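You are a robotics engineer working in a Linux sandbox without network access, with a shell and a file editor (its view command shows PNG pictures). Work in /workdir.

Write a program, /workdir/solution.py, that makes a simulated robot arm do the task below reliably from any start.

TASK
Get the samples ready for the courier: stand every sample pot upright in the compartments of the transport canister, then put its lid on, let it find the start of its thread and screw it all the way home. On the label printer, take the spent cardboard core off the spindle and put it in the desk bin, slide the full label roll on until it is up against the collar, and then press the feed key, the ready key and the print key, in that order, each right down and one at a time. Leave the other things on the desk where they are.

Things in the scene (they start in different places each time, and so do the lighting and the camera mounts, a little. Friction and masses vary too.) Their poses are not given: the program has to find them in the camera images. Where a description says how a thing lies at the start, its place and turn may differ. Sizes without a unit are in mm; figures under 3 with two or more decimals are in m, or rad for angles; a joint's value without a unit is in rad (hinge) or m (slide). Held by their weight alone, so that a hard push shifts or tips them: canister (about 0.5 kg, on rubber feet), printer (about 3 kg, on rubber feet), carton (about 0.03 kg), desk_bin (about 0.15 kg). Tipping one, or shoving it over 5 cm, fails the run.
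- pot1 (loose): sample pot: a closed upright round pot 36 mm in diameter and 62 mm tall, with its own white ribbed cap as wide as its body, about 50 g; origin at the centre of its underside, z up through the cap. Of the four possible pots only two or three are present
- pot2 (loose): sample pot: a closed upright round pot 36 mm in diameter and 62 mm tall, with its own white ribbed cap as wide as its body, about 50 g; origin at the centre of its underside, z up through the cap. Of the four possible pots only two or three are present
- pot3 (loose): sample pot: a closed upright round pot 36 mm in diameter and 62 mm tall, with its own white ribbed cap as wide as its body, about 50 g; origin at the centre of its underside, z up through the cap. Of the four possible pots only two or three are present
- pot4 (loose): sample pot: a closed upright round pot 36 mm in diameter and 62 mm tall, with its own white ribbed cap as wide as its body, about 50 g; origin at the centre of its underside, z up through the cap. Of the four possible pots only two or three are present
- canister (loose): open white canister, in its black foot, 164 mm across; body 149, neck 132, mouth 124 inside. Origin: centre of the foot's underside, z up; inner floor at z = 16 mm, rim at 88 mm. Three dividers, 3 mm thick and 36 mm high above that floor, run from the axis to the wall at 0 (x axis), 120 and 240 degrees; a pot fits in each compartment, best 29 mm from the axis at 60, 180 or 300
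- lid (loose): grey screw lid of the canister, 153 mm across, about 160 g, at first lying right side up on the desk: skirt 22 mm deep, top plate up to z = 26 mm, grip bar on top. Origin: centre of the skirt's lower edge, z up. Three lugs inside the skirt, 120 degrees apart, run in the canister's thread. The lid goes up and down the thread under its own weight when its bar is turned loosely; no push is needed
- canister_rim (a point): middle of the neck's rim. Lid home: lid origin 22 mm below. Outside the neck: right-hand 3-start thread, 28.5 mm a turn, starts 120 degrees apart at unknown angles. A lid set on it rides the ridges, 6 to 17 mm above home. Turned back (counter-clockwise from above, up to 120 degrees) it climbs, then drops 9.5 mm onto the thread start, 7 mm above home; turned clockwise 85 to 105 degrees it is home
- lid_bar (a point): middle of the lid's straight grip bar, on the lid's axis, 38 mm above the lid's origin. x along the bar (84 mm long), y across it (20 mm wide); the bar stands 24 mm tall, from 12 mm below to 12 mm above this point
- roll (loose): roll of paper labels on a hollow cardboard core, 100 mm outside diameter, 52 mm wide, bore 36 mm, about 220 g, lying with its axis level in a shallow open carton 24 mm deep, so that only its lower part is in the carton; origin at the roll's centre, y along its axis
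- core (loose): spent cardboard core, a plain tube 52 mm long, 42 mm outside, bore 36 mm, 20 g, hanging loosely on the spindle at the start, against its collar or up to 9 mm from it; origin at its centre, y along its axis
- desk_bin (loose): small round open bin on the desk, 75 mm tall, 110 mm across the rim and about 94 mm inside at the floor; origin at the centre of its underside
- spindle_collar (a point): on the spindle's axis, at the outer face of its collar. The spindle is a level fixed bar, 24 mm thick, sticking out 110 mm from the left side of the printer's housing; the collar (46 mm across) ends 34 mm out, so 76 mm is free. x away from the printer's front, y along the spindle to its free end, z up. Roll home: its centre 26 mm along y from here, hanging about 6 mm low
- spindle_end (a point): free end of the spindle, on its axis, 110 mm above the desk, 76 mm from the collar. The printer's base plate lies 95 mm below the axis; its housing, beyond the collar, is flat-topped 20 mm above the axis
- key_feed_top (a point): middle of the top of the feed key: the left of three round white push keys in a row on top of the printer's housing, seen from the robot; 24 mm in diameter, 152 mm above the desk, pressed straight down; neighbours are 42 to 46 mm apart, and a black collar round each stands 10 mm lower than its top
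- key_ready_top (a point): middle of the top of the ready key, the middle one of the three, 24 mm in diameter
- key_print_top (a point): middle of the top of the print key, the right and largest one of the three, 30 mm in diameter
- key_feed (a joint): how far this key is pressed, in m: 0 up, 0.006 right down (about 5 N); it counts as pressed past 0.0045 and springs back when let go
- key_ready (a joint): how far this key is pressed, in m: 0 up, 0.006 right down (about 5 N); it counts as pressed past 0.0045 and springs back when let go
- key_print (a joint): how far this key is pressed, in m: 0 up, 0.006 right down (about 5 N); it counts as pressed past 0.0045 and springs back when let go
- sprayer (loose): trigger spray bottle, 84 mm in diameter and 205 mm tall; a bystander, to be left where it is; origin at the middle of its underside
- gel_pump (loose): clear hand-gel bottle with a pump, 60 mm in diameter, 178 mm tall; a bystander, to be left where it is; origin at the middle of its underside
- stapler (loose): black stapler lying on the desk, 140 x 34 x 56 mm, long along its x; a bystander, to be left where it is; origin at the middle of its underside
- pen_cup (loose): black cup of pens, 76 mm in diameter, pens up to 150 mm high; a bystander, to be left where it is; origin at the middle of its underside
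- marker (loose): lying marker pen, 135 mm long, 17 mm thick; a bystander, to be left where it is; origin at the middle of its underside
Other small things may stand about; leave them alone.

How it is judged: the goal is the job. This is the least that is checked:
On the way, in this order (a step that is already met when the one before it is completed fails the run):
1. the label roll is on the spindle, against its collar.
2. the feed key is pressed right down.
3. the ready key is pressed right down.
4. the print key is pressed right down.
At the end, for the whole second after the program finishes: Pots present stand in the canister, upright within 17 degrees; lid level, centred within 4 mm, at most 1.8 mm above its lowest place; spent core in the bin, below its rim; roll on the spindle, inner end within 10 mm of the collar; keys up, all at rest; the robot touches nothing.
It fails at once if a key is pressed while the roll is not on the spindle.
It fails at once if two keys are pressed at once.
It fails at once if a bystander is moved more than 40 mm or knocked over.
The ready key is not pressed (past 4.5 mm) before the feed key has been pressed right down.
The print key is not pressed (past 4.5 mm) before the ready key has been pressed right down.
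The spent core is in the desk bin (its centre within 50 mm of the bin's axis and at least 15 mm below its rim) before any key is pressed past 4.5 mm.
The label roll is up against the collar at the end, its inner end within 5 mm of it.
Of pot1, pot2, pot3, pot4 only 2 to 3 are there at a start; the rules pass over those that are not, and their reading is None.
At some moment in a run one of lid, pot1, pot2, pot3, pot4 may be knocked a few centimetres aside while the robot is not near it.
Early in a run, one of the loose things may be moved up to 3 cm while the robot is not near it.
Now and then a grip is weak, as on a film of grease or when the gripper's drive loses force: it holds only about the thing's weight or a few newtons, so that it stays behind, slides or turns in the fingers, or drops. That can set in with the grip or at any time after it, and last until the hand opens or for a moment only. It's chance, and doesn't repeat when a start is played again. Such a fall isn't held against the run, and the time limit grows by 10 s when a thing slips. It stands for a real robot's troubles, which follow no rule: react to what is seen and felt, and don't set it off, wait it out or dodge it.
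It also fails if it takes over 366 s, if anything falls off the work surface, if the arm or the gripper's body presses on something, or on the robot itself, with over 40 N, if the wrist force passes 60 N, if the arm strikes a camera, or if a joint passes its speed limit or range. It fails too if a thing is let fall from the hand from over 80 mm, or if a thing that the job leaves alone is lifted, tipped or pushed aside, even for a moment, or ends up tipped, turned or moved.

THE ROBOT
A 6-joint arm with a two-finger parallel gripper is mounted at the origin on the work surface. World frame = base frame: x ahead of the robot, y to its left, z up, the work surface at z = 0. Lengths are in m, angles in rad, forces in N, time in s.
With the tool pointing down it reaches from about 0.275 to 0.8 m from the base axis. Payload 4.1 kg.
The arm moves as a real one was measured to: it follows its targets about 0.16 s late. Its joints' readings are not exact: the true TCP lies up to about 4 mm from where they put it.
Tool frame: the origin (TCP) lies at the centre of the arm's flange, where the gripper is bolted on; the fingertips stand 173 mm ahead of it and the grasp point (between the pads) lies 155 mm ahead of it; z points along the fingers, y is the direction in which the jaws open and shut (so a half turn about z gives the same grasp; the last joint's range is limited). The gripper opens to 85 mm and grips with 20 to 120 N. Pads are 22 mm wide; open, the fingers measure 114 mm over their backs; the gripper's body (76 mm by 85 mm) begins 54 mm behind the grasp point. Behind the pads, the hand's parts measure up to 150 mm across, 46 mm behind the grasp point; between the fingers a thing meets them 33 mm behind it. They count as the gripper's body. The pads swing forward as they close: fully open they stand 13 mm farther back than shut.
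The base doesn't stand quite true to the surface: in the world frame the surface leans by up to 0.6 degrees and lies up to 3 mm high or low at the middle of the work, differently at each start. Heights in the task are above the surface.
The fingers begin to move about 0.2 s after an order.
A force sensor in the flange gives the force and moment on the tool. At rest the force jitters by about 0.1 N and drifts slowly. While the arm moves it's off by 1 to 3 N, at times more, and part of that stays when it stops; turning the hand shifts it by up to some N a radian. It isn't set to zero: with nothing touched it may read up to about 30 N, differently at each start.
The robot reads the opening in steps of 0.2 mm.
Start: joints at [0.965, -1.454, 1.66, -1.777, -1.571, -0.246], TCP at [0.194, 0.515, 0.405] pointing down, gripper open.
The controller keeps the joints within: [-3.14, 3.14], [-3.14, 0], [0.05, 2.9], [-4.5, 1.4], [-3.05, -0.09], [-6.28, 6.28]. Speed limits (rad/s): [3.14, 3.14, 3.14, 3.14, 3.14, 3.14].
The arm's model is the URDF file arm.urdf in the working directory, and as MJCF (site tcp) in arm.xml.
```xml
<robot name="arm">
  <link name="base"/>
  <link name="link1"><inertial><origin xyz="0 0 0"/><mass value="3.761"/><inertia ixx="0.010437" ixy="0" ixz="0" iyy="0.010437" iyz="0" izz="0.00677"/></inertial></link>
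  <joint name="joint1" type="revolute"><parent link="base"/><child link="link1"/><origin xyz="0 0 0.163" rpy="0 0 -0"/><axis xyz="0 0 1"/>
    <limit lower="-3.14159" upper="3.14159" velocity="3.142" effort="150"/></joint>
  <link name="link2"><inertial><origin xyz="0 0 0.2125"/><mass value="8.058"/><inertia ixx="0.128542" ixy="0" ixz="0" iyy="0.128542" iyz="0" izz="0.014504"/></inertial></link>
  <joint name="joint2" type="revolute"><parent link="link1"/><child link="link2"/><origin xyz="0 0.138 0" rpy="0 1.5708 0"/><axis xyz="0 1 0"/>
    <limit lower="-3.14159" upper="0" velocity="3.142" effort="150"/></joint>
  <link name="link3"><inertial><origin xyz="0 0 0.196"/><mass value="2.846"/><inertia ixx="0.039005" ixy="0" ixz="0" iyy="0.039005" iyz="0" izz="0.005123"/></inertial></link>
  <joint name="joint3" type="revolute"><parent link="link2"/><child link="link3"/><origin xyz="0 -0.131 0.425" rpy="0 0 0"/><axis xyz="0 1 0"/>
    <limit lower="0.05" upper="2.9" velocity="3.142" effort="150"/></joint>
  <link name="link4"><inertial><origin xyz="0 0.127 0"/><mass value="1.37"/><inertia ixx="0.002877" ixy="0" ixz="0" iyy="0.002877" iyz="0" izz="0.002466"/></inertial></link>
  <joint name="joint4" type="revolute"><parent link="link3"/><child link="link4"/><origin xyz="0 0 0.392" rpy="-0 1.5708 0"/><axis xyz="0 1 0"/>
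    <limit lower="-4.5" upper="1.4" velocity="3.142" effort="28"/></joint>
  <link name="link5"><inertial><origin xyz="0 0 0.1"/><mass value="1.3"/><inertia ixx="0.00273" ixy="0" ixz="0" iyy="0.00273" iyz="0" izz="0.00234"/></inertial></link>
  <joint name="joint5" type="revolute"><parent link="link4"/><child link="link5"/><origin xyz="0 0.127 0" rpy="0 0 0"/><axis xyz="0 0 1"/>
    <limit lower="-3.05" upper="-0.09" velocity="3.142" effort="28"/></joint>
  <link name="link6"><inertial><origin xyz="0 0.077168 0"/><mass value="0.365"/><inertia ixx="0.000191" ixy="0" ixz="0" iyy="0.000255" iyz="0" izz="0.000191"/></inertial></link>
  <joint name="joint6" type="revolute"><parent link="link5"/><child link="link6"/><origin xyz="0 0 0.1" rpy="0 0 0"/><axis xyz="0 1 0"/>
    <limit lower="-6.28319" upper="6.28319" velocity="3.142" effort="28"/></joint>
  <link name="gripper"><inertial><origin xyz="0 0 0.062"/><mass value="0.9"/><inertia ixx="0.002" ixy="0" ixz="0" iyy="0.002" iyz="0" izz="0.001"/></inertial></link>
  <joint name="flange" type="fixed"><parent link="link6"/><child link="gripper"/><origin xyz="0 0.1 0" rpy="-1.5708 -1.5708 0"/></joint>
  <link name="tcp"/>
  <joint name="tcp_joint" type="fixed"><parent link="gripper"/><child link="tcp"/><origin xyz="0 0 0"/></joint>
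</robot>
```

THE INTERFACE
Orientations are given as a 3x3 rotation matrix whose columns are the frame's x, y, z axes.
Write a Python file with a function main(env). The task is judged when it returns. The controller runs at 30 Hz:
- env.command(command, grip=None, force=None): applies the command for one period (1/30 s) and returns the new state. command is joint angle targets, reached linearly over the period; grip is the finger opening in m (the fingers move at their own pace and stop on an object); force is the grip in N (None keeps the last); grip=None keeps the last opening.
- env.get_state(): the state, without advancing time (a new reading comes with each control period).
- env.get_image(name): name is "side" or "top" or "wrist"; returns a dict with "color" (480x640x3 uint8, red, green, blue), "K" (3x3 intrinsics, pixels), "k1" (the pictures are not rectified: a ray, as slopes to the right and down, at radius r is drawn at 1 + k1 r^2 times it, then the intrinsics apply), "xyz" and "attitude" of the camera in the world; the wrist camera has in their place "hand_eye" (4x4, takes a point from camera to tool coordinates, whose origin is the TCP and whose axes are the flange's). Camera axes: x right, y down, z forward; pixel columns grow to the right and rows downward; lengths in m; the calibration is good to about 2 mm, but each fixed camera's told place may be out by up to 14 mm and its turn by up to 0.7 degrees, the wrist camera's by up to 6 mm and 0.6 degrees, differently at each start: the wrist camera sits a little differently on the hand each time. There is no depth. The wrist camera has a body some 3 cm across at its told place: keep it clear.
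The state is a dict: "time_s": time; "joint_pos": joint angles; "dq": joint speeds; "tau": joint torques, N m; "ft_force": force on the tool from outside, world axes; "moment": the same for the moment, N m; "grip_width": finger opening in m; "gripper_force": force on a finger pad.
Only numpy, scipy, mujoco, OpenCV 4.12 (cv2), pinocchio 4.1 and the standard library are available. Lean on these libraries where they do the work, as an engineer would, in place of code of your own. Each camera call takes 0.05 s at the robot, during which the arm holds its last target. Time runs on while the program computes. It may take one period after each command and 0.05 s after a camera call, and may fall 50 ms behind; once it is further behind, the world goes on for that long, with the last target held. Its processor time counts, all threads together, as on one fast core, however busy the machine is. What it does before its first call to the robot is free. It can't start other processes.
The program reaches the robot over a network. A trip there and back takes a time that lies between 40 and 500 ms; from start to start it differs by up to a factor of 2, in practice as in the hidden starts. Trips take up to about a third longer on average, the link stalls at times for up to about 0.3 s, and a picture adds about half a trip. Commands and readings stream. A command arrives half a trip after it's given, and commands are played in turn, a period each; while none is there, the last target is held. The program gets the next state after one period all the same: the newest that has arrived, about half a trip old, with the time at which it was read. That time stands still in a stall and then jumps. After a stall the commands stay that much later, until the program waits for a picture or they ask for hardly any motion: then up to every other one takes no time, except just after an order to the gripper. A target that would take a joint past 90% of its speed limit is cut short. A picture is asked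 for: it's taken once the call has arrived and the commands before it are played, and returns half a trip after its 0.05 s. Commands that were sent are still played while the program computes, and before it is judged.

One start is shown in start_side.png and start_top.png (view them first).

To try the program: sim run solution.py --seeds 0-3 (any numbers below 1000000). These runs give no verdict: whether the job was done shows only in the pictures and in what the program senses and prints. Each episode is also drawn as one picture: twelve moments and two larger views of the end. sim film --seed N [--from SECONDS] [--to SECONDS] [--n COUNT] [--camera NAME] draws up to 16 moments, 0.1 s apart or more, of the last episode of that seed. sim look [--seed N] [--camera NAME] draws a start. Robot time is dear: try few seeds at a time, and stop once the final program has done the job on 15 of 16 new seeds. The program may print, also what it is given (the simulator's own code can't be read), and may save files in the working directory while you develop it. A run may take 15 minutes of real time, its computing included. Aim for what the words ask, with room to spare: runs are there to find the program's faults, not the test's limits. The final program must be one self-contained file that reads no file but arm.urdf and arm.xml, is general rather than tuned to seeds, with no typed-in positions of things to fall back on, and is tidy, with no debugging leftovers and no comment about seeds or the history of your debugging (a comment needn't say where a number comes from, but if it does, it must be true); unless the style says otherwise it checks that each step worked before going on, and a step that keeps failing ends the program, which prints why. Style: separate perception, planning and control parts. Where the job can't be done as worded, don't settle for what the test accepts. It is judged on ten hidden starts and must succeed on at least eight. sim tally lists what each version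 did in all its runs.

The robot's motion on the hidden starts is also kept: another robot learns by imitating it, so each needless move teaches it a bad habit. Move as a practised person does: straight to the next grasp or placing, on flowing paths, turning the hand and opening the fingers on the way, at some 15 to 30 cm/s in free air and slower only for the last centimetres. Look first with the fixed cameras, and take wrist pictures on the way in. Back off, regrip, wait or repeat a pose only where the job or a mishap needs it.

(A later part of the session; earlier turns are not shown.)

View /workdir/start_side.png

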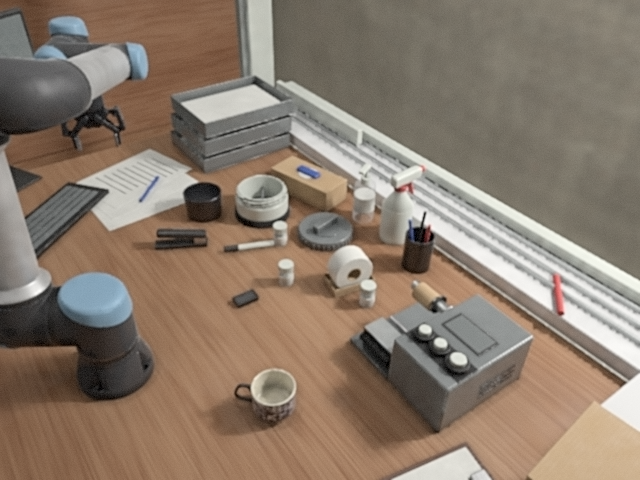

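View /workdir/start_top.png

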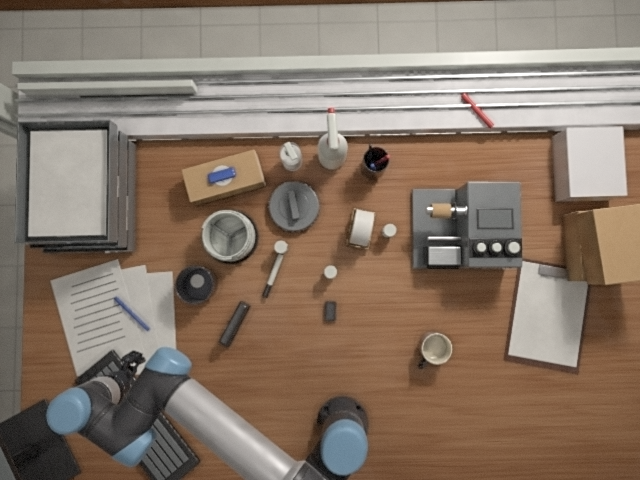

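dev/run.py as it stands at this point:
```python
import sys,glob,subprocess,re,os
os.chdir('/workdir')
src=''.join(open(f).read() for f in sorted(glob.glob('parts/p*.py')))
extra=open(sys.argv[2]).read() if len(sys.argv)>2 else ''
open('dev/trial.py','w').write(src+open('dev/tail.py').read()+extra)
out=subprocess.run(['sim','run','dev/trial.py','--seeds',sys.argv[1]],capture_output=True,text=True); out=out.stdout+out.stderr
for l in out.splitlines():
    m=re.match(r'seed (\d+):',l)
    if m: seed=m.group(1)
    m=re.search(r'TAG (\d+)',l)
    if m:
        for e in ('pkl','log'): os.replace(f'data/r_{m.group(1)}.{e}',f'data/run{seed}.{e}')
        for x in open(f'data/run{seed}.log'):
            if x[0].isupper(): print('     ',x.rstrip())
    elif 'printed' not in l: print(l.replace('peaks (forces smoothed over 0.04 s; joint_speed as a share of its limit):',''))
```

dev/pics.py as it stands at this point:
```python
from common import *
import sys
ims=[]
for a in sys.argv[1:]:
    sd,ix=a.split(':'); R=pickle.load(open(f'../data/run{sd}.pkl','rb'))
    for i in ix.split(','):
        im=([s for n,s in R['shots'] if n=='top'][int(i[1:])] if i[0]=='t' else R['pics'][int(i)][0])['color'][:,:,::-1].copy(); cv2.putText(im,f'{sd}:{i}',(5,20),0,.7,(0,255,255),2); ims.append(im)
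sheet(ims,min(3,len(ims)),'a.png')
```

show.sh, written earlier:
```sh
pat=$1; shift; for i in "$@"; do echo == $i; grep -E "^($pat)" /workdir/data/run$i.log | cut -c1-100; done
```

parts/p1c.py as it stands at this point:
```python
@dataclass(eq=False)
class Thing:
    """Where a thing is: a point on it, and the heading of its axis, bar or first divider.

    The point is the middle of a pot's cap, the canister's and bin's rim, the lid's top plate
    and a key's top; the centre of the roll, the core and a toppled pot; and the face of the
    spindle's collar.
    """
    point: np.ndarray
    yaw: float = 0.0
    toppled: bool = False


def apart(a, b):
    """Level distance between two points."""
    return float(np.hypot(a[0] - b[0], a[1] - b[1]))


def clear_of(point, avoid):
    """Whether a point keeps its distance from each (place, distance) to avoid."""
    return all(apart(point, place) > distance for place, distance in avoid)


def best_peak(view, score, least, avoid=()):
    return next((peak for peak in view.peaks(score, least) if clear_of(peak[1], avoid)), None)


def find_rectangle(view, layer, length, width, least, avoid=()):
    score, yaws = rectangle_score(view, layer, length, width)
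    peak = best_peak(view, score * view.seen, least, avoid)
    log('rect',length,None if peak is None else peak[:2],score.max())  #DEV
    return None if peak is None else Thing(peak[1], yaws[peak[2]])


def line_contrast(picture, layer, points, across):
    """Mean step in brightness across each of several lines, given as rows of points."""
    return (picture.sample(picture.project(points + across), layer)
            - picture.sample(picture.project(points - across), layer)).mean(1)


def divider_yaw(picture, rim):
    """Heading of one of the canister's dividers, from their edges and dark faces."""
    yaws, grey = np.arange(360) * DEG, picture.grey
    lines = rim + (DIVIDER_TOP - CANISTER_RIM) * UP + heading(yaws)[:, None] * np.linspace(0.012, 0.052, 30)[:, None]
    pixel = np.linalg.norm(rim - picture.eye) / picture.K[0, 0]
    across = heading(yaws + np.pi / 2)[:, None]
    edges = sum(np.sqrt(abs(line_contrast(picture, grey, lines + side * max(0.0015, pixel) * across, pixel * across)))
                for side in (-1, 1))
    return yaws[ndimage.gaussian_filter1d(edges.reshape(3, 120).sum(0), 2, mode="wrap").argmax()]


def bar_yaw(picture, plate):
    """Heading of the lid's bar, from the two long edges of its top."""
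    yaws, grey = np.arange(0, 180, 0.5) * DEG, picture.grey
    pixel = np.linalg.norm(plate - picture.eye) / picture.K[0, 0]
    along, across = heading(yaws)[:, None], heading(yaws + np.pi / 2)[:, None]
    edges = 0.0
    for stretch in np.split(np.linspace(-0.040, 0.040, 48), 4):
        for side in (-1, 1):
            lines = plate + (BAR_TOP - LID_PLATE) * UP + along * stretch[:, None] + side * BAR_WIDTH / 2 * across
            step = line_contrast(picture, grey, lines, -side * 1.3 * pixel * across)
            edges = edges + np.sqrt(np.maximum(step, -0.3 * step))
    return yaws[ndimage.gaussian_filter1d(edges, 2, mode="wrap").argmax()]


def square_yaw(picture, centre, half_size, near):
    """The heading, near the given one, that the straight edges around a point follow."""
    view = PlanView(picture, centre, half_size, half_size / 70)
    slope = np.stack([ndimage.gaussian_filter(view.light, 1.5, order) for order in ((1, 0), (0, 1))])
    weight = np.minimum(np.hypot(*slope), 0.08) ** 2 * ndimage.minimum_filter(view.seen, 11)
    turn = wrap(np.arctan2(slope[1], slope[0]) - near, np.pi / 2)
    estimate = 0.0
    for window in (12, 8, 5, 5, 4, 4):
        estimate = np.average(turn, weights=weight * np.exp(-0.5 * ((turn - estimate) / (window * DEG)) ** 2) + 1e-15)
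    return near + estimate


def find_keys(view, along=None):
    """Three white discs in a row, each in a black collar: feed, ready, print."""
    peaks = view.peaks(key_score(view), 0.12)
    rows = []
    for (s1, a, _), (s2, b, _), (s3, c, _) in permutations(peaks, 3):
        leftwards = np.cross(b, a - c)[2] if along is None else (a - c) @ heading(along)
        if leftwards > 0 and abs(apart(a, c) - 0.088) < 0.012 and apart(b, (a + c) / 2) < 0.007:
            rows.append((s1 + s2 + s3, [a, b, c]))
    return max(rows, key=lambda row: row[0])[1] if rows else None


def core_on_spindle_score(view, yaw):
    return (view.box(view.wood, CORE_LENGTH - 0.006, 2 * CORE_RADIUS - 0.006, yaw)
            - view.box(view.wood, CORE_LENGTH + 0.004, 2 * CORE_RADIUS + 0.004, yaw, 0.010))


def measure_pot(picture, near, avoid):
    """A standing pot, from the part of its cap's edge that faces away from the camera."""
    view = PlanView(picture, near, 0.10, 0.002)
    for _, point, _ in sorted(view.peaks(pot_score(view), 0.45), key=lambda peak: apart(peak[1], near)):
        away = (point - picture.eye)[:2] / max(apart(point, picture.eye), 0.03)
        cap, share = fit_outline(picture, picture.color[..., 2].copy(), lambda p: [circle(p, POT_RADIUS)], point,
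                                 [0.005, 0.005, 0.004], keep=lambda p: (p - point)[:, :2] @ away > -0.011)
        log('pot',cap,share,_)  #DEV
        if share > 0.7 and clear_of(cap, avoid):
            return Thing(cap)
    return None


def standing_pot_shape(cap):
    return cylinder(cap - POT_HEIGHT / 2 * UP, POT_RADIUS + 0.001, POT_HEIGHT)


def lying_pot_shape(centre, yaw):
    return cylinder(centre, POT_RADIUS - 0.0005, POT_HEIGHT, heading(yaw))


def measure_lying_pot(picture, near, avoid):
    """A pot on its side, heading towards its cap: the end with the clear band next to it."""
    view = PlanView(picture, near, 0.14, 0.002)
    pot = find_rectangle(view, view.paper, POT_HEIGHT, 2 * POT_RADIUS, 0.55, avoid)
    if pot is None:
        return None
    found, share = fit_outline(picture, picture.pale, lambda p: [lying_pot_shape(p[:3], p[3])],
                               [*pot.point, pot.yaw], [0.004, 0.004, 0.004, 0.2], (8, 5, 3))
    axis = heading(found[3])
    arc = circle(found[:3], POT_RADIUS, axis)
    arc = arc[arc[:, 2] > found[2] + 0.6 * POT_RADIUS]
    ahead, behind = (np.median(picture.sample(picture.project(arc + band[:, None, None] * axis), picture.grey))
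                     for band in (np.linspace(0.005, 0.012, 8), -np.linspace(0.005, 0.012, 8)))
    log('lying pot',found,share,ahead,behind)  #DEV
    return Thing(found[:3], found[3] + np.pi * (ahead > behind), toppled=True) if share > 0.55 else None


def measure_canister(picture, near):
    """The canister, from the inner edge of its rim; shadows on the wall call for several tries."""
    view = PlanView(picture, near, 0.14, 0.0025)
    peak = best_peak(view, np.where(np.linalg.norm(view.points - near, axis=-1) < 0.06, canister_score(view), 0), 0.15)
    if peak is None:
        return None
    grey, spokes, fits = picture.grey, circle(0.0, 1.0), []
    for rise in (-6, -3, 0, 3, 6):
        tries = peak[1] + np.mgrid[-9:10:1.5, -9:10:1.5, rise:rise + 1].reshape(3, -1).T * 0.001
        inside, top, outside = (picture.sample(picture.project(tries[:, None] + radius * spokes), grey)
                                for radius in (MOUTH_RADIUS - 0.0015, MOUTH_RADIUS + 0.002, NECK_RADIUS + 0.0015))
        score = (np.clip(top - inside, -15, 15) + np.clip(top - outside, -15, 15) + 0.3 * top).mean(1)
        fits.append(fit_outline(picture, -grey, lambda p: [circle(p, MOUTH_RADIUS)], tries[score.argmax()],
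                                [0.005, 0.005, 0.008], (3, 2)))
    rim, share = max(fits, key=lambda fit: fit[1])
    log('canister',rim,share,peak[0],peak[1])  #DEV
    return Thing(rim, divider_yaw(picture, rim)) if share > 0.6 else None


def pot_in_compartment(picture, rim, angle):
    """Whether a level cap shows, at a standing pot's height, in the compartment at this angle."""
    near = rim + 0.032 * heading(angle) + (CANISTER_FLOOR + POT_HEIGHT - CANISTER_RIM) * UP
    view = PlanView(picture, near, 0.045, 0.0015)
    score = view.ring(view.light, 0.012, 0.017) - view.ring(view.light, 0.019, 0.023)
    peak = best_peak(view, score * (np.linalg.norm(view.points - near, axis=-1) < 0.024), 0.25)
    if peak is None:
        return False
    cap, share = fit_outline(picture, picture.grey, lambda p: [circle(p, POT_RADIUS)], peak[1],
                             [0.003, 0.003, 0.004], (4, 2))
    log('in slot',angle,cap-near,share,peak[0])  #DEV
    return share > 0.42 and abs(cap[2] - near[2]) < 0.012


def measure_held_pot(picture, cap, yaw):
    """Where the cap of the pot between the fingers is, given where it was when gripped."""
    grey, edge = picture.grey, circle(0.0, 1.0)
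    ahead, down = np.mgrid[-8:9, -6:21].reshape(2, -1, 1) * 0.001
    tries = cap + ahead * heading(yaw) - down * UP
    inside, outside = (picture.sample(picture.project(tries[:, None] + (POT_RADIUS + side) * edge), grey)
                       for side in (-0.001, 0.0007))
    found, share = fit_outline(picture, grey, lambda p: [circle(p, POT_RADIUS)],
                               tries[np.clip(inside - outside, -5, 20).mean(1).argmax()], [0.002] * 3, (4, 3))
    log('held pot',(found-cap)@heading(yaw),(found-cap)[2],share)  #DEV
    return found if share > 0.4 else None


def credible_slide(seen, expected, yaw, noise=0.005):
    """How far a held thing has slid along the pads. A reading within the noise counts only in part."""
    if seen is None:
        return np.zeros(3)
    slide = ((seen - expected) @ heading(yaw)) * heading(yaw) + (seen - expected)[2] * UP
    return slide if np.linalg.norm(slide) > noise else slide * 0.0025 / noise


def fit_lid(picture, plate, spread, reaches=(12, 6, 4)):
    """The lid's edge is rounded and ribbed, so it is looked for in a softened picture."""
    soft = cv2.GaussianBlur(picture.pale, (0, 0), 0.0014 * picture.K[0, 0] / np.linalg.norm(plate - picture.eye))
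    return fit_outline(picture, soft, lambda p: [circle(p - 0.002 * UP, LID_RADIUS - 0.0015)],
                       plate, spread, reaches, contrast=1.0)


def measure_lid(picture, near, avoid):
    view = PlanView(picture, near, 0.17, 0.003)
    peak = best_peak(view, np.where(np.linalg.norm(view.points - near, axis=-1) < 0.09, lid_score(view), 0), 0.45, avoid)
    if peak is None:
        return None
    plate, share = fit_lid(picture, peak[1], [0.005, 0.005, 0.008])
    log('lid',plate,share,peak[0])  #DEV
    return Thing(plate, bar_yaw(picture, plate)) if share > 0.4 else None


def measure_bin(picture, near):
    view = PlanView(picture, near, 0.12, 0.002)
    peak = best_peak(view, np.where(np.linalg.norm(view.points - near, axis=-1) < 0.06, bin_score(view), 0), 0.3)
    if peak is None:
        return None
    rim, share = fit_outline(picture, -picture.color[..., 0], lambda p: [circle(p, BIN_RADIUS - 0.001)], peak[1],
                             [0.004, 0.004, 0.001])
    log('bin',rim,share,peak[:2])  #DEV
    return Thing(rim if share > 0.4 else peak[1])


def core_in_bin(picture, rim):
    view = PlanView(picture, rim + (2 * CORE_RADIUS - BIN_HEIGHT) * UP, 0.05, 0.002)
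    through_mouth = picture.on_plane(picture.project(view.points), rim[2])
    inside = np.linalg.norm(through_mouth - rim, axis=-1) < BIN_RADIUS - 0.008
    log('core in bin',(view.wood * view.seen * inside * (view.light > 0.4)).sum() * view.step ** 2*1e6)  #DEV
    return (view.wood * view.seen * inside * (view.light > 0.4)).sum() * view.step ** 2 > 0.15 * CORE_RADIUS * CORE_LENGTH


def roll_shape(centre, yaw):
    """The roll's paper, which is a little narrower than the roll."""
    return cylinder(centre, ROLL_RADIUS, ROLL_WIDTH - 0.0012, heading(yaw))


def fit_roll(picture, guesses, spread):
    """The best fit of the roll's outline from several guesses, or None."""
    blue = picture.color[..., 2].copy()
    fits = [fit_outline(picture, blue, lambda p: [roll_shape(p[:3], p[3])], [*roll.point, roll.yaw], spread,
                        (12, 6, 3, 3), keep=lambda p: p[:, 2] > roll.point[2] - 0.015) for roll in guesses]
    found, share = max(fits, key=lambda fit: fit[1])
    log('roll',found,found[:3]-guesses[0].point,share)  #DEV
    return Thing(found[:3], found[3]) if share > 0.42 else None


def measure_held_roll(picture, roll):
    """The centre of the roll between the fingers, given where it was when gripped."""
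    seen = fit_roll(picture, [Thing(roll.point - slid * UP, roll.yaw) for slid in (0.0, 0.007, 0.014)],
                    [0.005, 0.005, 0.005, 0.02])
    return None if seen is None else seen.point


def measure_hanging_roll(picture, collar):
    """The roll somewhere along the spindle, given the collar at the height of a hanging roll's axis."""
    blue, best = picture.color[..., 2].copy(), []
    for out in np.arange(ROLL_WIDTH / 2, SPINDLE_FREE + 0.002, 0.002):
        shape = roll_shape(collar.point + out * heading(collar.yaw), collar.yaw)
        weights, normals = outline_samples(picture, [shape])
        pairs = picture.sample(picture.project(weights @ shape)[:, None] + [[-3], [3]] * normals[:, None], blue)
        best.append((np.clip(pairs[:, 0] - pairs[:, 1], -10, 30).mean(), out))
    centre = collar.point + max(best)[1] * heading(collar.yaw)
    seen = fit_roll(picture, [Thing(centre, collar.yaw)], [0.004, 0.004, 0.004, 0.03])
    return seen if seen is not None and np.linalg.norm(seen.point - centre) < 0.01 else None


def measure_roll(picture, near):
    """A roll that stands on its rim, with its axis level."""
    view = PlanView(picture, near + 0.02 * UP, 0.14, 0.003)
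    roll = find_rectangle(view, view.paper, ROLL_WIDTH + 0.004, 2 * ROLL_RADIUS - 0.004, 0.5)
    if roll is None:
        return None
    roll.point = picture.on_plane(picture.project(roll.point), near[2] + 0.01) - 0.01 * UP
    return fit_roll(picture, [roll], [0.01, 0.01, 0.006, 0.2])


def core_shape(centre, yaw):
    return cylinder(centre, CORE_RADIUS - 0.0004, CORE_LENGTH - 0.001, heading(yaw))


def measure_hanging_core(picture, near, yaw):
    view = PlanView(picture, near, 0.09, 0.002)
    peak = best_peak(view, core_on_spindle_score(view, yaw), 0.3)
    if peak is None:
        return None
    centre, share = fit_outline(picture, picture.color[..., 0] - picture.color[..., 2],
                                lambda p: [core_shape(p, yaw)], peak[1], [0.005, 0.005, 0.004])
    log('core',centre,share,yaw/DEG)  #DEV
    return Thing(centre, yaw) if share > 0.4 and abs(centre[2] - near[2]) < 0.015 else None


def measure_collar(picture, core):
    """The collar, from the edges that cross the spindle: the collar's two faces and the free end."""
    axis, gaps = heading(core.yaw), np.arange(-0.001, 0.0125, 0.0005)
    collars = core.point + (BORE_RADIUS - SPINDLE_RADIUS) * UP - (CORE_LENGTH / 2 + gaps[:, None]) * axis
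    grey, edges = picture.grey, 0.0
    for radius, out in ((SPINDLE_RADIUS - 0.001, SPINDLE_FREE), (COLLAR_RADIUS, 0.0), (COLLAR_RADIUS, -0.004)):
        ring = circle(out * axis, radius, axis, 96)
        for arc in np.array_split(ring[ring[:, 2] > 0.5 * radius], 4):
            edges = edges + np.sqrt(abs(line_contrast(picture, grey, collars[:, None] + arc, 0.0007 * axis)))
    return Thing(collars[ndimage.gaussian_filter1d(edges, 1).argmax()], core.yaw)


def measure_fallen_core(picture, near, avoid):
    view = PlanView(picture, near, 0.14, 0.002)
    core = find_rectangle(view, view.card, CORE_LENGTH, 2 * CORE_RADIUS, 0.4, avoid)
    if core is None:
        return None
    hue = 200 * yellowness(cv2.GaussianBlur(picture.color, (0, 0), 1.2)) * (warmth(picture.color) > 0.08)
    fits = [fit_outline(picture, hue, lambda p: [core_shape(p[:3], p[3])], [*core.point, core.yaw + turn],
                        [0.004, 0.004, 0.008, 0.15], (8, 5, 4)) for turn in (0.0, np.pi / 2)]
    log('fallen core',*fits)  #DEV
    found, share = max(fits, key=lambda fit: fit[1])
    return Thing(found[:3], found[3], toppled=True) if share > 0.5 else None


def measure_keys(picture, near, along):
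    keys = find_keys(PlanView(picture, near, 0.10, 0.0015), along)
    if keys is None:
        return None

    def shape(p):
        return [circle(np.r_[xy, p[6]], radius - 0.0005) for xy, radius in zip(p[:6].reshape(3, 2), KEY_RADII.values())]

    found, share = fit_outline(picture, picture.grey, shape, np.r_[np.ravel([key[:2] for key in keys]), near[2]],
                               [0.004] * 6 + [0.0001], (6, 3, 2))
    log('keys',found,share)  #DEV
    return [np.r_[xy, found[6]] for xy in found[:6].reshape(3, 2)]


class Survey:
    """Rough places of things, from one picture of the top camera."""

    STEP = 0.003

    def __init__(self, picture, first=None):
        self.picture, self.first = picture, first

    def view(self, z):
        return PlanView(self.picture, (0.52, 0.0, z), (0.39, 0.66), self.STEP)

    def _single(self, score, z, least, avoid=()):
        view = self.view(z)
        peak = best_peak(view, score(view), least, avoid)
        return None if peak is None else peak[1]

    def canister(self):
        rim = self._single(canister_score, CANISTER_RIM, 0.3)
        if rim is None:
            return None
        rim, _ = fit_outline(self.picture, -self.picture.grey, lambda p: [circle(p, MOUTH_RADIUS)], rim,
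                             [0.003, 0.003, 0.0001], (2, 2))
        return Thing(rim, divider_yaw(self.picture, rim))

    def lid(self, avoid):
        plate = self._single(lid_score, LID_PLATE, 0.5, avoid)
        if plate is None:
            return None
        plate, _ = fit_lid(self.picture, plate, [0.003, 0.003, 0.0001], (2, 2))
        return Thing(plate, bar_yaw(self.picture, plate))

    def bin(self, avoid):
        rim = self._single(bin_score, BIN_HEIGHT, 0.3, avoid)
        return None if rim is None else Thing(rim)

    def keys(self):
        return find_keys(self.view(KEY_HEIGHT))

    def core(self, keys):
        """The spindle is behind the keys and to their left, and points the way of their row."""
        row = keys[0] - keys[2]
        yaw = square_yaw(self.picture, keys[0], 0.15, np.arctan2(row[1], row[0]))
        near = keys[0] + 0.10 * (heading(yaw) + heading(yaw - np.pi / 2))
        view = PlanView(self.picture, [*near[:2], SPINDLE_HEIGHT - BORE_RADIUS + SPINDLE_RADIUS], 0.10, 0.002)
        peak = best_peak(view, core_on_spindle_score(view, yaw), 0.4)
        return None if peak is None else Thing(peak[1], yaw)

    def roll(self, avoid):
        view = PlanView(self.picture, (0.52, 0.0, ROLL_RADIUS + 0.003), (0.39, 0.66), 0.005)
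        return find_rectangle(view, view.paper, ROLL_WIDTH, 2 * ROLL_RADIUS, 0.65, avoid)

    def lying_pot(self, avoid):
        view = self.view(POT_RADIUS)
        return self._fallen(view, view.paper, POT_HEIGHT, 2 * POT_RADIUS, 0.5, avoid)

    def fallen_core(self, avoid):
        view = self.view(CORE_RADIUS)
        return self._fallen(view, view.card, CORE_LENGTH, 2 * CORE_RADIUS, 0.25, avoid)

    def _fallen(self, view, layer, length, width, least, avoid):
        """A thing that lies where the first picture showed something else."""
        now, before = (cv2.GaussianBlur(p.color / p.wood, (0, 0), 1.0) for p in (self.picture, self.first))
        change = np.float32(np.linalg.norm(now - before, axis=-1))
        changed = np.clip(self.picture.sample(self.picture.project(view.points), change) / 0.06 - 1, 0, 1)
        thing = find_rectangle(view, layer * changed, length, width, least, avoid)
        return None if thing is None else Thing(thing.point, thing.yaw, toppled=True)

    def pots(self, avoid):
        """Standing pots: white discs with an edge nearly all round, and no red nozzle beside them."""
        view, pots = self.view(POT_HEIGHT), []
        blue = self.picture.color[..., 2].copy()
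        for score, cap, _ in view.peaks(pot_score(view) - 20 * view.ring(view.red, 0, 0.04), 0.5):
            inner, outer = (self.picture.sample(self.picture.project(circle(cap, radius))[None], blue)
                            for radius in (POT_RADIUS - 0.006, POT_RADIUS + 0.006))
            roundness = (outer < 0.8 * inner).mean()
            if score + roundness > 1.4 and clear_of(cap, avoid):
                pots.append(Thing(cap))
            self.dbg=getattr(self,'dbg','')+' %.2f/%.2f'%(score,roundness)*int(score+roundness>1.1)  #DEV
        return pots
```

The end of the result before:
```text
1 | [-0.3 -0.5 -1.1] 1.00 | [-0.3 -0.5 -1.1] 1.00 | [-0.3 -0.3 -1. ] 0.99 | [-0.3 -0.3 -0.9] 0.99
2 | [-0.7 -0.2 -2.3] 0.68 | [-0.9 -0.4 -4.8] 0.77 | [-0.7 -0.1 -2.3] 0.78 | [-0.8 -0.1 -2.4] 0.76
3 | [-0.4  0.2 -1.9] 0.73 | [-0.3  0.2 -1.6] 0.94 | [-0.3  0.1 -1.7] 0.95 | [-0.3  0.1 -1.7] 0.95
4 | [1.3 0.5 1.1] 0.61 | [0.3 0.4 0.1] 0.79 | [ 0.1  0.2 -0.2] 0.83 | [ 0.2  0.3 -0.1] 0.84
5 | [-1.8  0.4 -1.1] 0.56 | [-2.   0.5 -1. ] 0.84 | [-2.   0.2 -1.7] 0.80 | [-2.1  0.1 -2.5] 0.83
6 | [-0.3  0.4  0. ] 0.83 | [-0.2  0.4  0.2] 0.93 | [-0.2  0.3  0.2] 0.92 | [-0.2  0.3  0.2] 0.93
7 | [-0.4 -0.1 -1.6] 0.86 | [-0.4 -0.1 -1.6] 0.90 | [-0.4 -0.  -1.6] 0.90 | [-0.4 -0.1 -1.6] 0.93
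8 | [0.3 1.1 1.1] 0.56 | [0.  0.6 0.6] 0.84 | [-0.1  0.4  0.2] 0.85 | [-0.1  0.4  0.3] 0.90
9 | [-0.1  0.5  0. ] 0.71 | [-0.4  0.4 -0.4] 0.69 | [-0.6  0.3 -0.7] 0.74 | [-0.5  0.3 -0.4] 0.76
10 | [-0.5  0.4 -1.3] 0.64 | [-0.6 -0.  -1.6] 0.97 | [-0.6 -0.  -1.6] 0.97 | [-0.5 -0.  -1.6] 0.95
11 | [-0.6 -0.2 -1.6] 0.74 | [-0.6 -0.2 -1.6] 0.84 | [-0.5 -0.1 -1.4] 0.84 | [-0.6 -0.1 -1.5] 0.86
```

```bash
cd /workdir; python - <<'E'
s=open('parts/p1c.py').read()
a=s.index("def fit_roll"); b=s.index("def measure_hanging_roll")
s=s[:a]+'''def fit_roll(picture, roll, spread, signed=True, drops=(0.0,)):
    """The best fit of the roll's outline, starting from the guess lowered by each drop; or None.

    The spread is given across the roll, along its axis, upwards, and in heading.
    """
    blue = picture.color[..., 2].copy()
    axes = np.array([heading(roll.yaw + np.pi / 2), heading(roll.yaw), UP])
    fits = [fit_outline(picture, blue, lambda p: [roll_shape(roll.point + p[:3] @ axes, roll.yaw + p[3])],
                        [0.0, 0.0, -drop, 0.0], spread, (10, 5, 3, 3), signed=signed,
                        keep=lambda p: p[:, 2] > roll.point[2] - 0.018) for drop in drops]
    found, share = max(fits, key=lambda fit: fit[1])
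    log('roll',found*1e3,share)  #DEV
    return Thing(roll.point + found[:3] @ axes, roll.yaw + found[3]) if share > 0.55 else None


def measure_held_roll(picture, roll):
    """The centre of the roll between the fingers, given where it was when gripped."""
    seen = fit_roll(picture, roll, [0.005, 0.0004, 0.005, 0.01], signed=False, drops=(0.0, 0.007, 0.014))
    return None if seen is None else seen.point


'''+s[b:]
s=s.replace("fit_roll(picture, [Thing(centre, collar.yaw)], [0.004, 0.004, 0.004, 0.03])","fit_roll(picture, Thing(centre, collar.yaw), [0.002, 0.004, 0.003, 0.02], signed=False)").replace("fit_roll(picture, [roll],","fit_roll(picture, roll,")
open('parts/p1c.py','w').write(s)
E
cat > dev/drops.py <<'E'

_take=Worker.take; _step=Arm.step; D=dict(arm=None,n=0,done=set())
def take(self,thing,*a,**k):
    _take(self,thing,*a,**k); sc=self.scene
    kind='lid' if thing is sc.lid else 'core' if thing is sc.core else 'roll' if thing is sc.roll else 'pot'
    v=int(abs(sc.first_view.eye[0])*1e8)%3
    D['arm']=None
    if kind not in D['done']:
        D['arm']=(kind,dict(pot=(.05,.09,.03),lid=(.01,.1,.002),core=(.03,.09,.16),roll=(.002,.03,.05))[kind][v])
def step(self,pose=None):
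    if D['arm'] and self.held_width is not None and apart(self.pose,self.gripped_at)>D['arm'][1]:
        print('FORCED',D['arm'],self.state['time_s']); D['done'].add(D['arm'][0]); D['arm']=None; D['n']=7; D['w']=self.held_width
    if D['n']:
        D['n']-=1; o=self.opening; self.opening=D['w']+.004; _step(self,pose); self.opening=o
    else: _step(self,pose)
Worker.take=take; Arm.step=step
E
time python dev/run.py 13-16 dev/drops.py
```

```text
seed 13: ran (120.71 s, 2.59 s of it while the program computed)
   {'wrist_N': 26.25, 'joint_speed': 0.58}
      FORCED ('pot', 0.05) 7.025
      SLIP [0.5581 0.0211 0.1763 0.952  0.    ] [ 0.1152 -0.1     0.1176 -0.0844  0.    ] 8.0833
      Packing a pot: the grip gave way.
      STAND 0.0055 [ 0.4686  0.0874  0.0257 -0.5941  0.3142] [ 0.4286  0.1274  0.0477 -2.1649 -1.2566] 0.02
      Packing a pot: it had to be stood up first.
      SLIP [ 0.4323  0.1353  0.0591 -2.6885 -0.0003] [ 0.0001  0.      0.0001  0.     -0.0003] 22.3083
      Packing a pot: the grip gave way.
      FORCED ('lid', 0.01) 55.2083
      SLIP [ 0.6174  0.3568  0.1677  2.3389 -0.0001] [ 0.0054 -0.0955  0.116   0.0001 -0.0001] 56.2417
      Putting the lid on: the grip gave way.
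      FORCED ('core', 0.03) 77.85
      FORCED ('roll', 0.002) 88.4667
      SLIP [ 0.505  -0.0721  0.1922 -2.9584 -0.0003] [ 0.0572 -0.0333  0.0914 -0.0988 -0.0003] 89.5
      Loading the label roll: the grip gave way.
      Loading the label roll: the label roll was not where it was expected.
      Loading the label roll: the fingers missed.
      Loading the label roll: the fingers missed.
      Loading the label roll: the fingers missed.
      Loading the label roll: the fingers missed.
      Stopped: loading the label roll keeps failing: the fingers missed.
seed 14: ran (18.31 s, 1.21 s of it while the program computed)
   {'wrist_N': 3.32, 'joint_speed': 0.3}
      FORCED ('pot', 0.09) 6.7
      SLIP [0.5034 0.3562 0.1844 0.1661 0.0001] [0.1166 0.1442 0.1268 0.3514 0.0001] 7.7333
      Packing a pot: the grip gave way.
      Packing a pot: the sample pot was not where it was expected.
      Stopped: a pot has fallen where the hand cannot stand it up.
seed 15: ran (26.79 s, 1.27 s of it while the program computed)
   {'wrist_N': 2.52, 'joint_speed': 0.58}
      FORCED ('pot', 0.09) 7.825
      SLIP [ 0.5717  0.1501  0.1802  3.5561 -0.0003] [-0.12   -0.0175  0.1228  0.4252 -0.0003] 9.3
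      Packing a pot: the grip gave way.
      Stopped: a pot does not stand upright in its compartment.
seed 16: ran (13.21 s, 1.06 s of it while the program computed)
   {'wrist_N': 2.25, 'joint_speed': 0.42}
      FORCED ('pot', 0.09) 6.9833
      SLIP [0.5868 0.1001 0.2418 1.9111 0.    ] [ 0.0808 -0.1722  0.1846 -0.1725  0.    ] 7.9833
      Packing a pot: the grip gave way.
      Stopped: a pot has fallen where the hand cannot stand it up.
seed 13 drawn, picture: /workdir/pics/film_37_13.png
seed 14 drawn, picture: /workdir/pics/film_37_14.png
seed 15 drawn, picture: /workdir/pics/film_37_15.png
seed 16 drawn, picture: /workdir/pics/film_37_16.png
4 run

real	5m46.576s
user	0m0.102s
sys	0m0.031s
```

```bash
cd /workdir/dev; sh show.sh "look|rect|lying|pot|in slot" 14 15 16; tail -32 ../data/run13.log | head -14; python pics.py 13:-5,t1,-1 14:1,t1,-1 15:1,-1 16:-1
```

View /workdir/pics/a.png

```text
== 14
rect 0.052 (np.float32(0.9197469), array([0.5  , 0.05 , 0.053])) 0.9197
look 0 3.8 [ 0.3525  0.2245  0.18   -0.1853  0.    ]
pot [0.3868 0.212  0.063 ] 0.9394 (np.int64(50), np.int64(51))
look 1 8.8833 [0.5292 0.3886 0.17   0.2443 0.    ]
look 2 10.7333 [0.4786 0.3394 0.18   0.5934 0.    ]
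rect 0.062 None 0.6234
look 3 16.175 [ 0.3712  0.2603  0.18   -0.2793  0.    ]
pot [0.4023 0.2489 0.0625] 0.3966 (np.int64(51), np.int64(50))
pot [0.447  0.2349 0.0617] 0.8831 (np.int64(74), np.int64(41))
pot [0.32   0.226  0.0631] 0.0 (np.int64(10), np.int64(37))
rect 0.062 (np.float32(0.88520855), array([0.386 , 0.248 , 0.0191])) 0.8852
lying pot [0.3871 0.2491 0.0195 0.6657] 0.9154 215.8514 156.7144
look 4 16.7917 [ 0.3712  0.2603  0.18   -0.2793  0.    ]
rect 0.062 (np.float32(0.8853585), array([0.386 , 0.248 , 0.0191])) 0.8854
lying pot [0.3871 0.2491 0.0194 0.6666] 0.9231 215.8998 157.0326
== 15
rect 0.052 (np.float32(0.8951884), array([ 0.44 , -0.02 ,  0.053])) 0.8952
look 0 4.7917 [0.7145 0.1685 0.184  2.9563 0.    ]
pot [0.6918 0.1677 0.0625] 0.9538 (np.int64(52), np.int64(53))
look 1 10.4583 [0.5701 0.1498 0.17   3.5605 0.    ]
in slot 2.5133 [-0.0147  0.0166 -0.0004] 0.4615 0.3616
in slot 6.7021 [-0.0107  0.0213 -0.0005] 0.6133 0.4165
look 2 12.8083 [ 0.7431 -0.0057  0.2517  3.3859  0.    ]
pot [ 0.7184 -0.0123  0.0629] 1.0 (np.int64(52), np.int64(51))
look 3 17.9083 [0.539  0.1099 0.18   1.4661 0.    ]
look 4 21.1833 [0.5382 0.1097 0.17   1.4661 0.    ]
in slot 4.6077 [-0.0002  0.0015 -0.003 ] 0.9043 0.7811
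in slot 6.7021 [-0.0066  0.0223 -0.0002] 0.6887 0.4491
look 5 23.1917 [0.5145 0.126  0.17   0.4661 0.    ]
in slot 4.6077 [-0.0001  0.0022 -0.002 ] 0.7938 0.8444
in slot 6.7021 [-0.0055  0.0206 -0.0004] 0.5962 0.4315
look 6 25.225 [ 0.5155  0.1548  0.17   -0.5339  0.    ]
in slot 2.5133 [-0.0214  0.0106 -0.0002] 0.2466 0.2733
in slot 4.6077 [-0.      0.0026 -0.0025] 0.7941 0.8137
in slot 6.7021 [-0.0064  0.0189 -0.0003] 0.4949 0.4387
== 16
rect 0.052 (np.float32(0.8908621), array([ 0.45 , -0.34 ,  0.053])) 0.8909
look 0 3.925 [0.5077 0.2349 0.18   2.0837 0.    ]
pot [0.5059 0.2723 0.0622] 0.9365 (np.int64(50), np.int64(51))
look 1 10.0667 [0.6153 0.0908 0.18   2.8248 0.    ]
pot [0.6375 0.0934 0.0633] 0.9138 (np.int64(75), np.int64(46))
pot [0.63   0.1314 0.0615] 0.5862 (np.int64(72), np.int64(67))
rect 0.062 (np.float32(0.7055286), array([0.6608, 0.1381, 0.0181])) 0.7055
lying pot [0.6626 0.1403 0.0228 0.3146] 0.6449 207.606 156.6481
look 2 10.65 [0.6153 0.0908 0.18   2.8248 0.    ]
rect 0.062 (np.float32(0.70164794), array([0.6608, 0.1381, 0.0181])) 0.7016
lying pot [0.6607 0.1396 0.0224 0.3156] 0.6449 203.0931 185.6465
look 3 11.1417 [0.6153 0.0908 0.18   2.8248 0.    ]
rect 0.062 (np.float32(0.7045544), array([0.6608, 0.1381, 0.0181])) 0.7046
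lying pot [0.6626 0.1402 0.0227 0.3117] 0.6636 207.5234 157.0195
look 4 11.675 [0.6153 0.0908 0.18   2.8248 0.    ]
rect 0.062 (np.float32(0.70454675), array([0.6608, 0.1381, 0.0181])) 0.7045
lying pot [0.6624 0.1401 0.0227 0.3094] 0.6509 207.5187 157.4769
SLIP [ 0.505  -0.0721  0.1922 -2.9584 -0.0003] [ 0.0572 -0.0333  0.0914 -0.0988 -0.0003] 89.5
Loading the label roll: the grip gave way.
look 21 91.2917 [ 0.5338 -0.0637  0.21   -2.8597  0.    ]
rect 0.056 (np.float32(0.61217064), array([ 0.467 , -0.0111,  0.0747])) 0.6122
roll [ 1.4376 -2.1616 11.3542 26.4667] 0.2982
rect 0.052 (np.float32(0.7132969), array([ 0.505, -0.24 ,  0.053])) 0.7133
Loading the label roll: the label roll was not where it was expected.
look 22 99.575 [ 0.505  -0.27    0.21   -4.7124  0.    ]
rect 0.056 (np.float32(0.6686674), array([ 0.503, -0.224,  0.088])) 0.6687
roll [ -6.16    -0.8244 -12.0174 -35.8932] 0.6193
desk 0.003
grip 0.0 0.0 103.4917
Loading the label roll: the fingers missed.
look 23 106.175 [ 0.5023 -0.201   0.21   -1.6067  0.    ]
```

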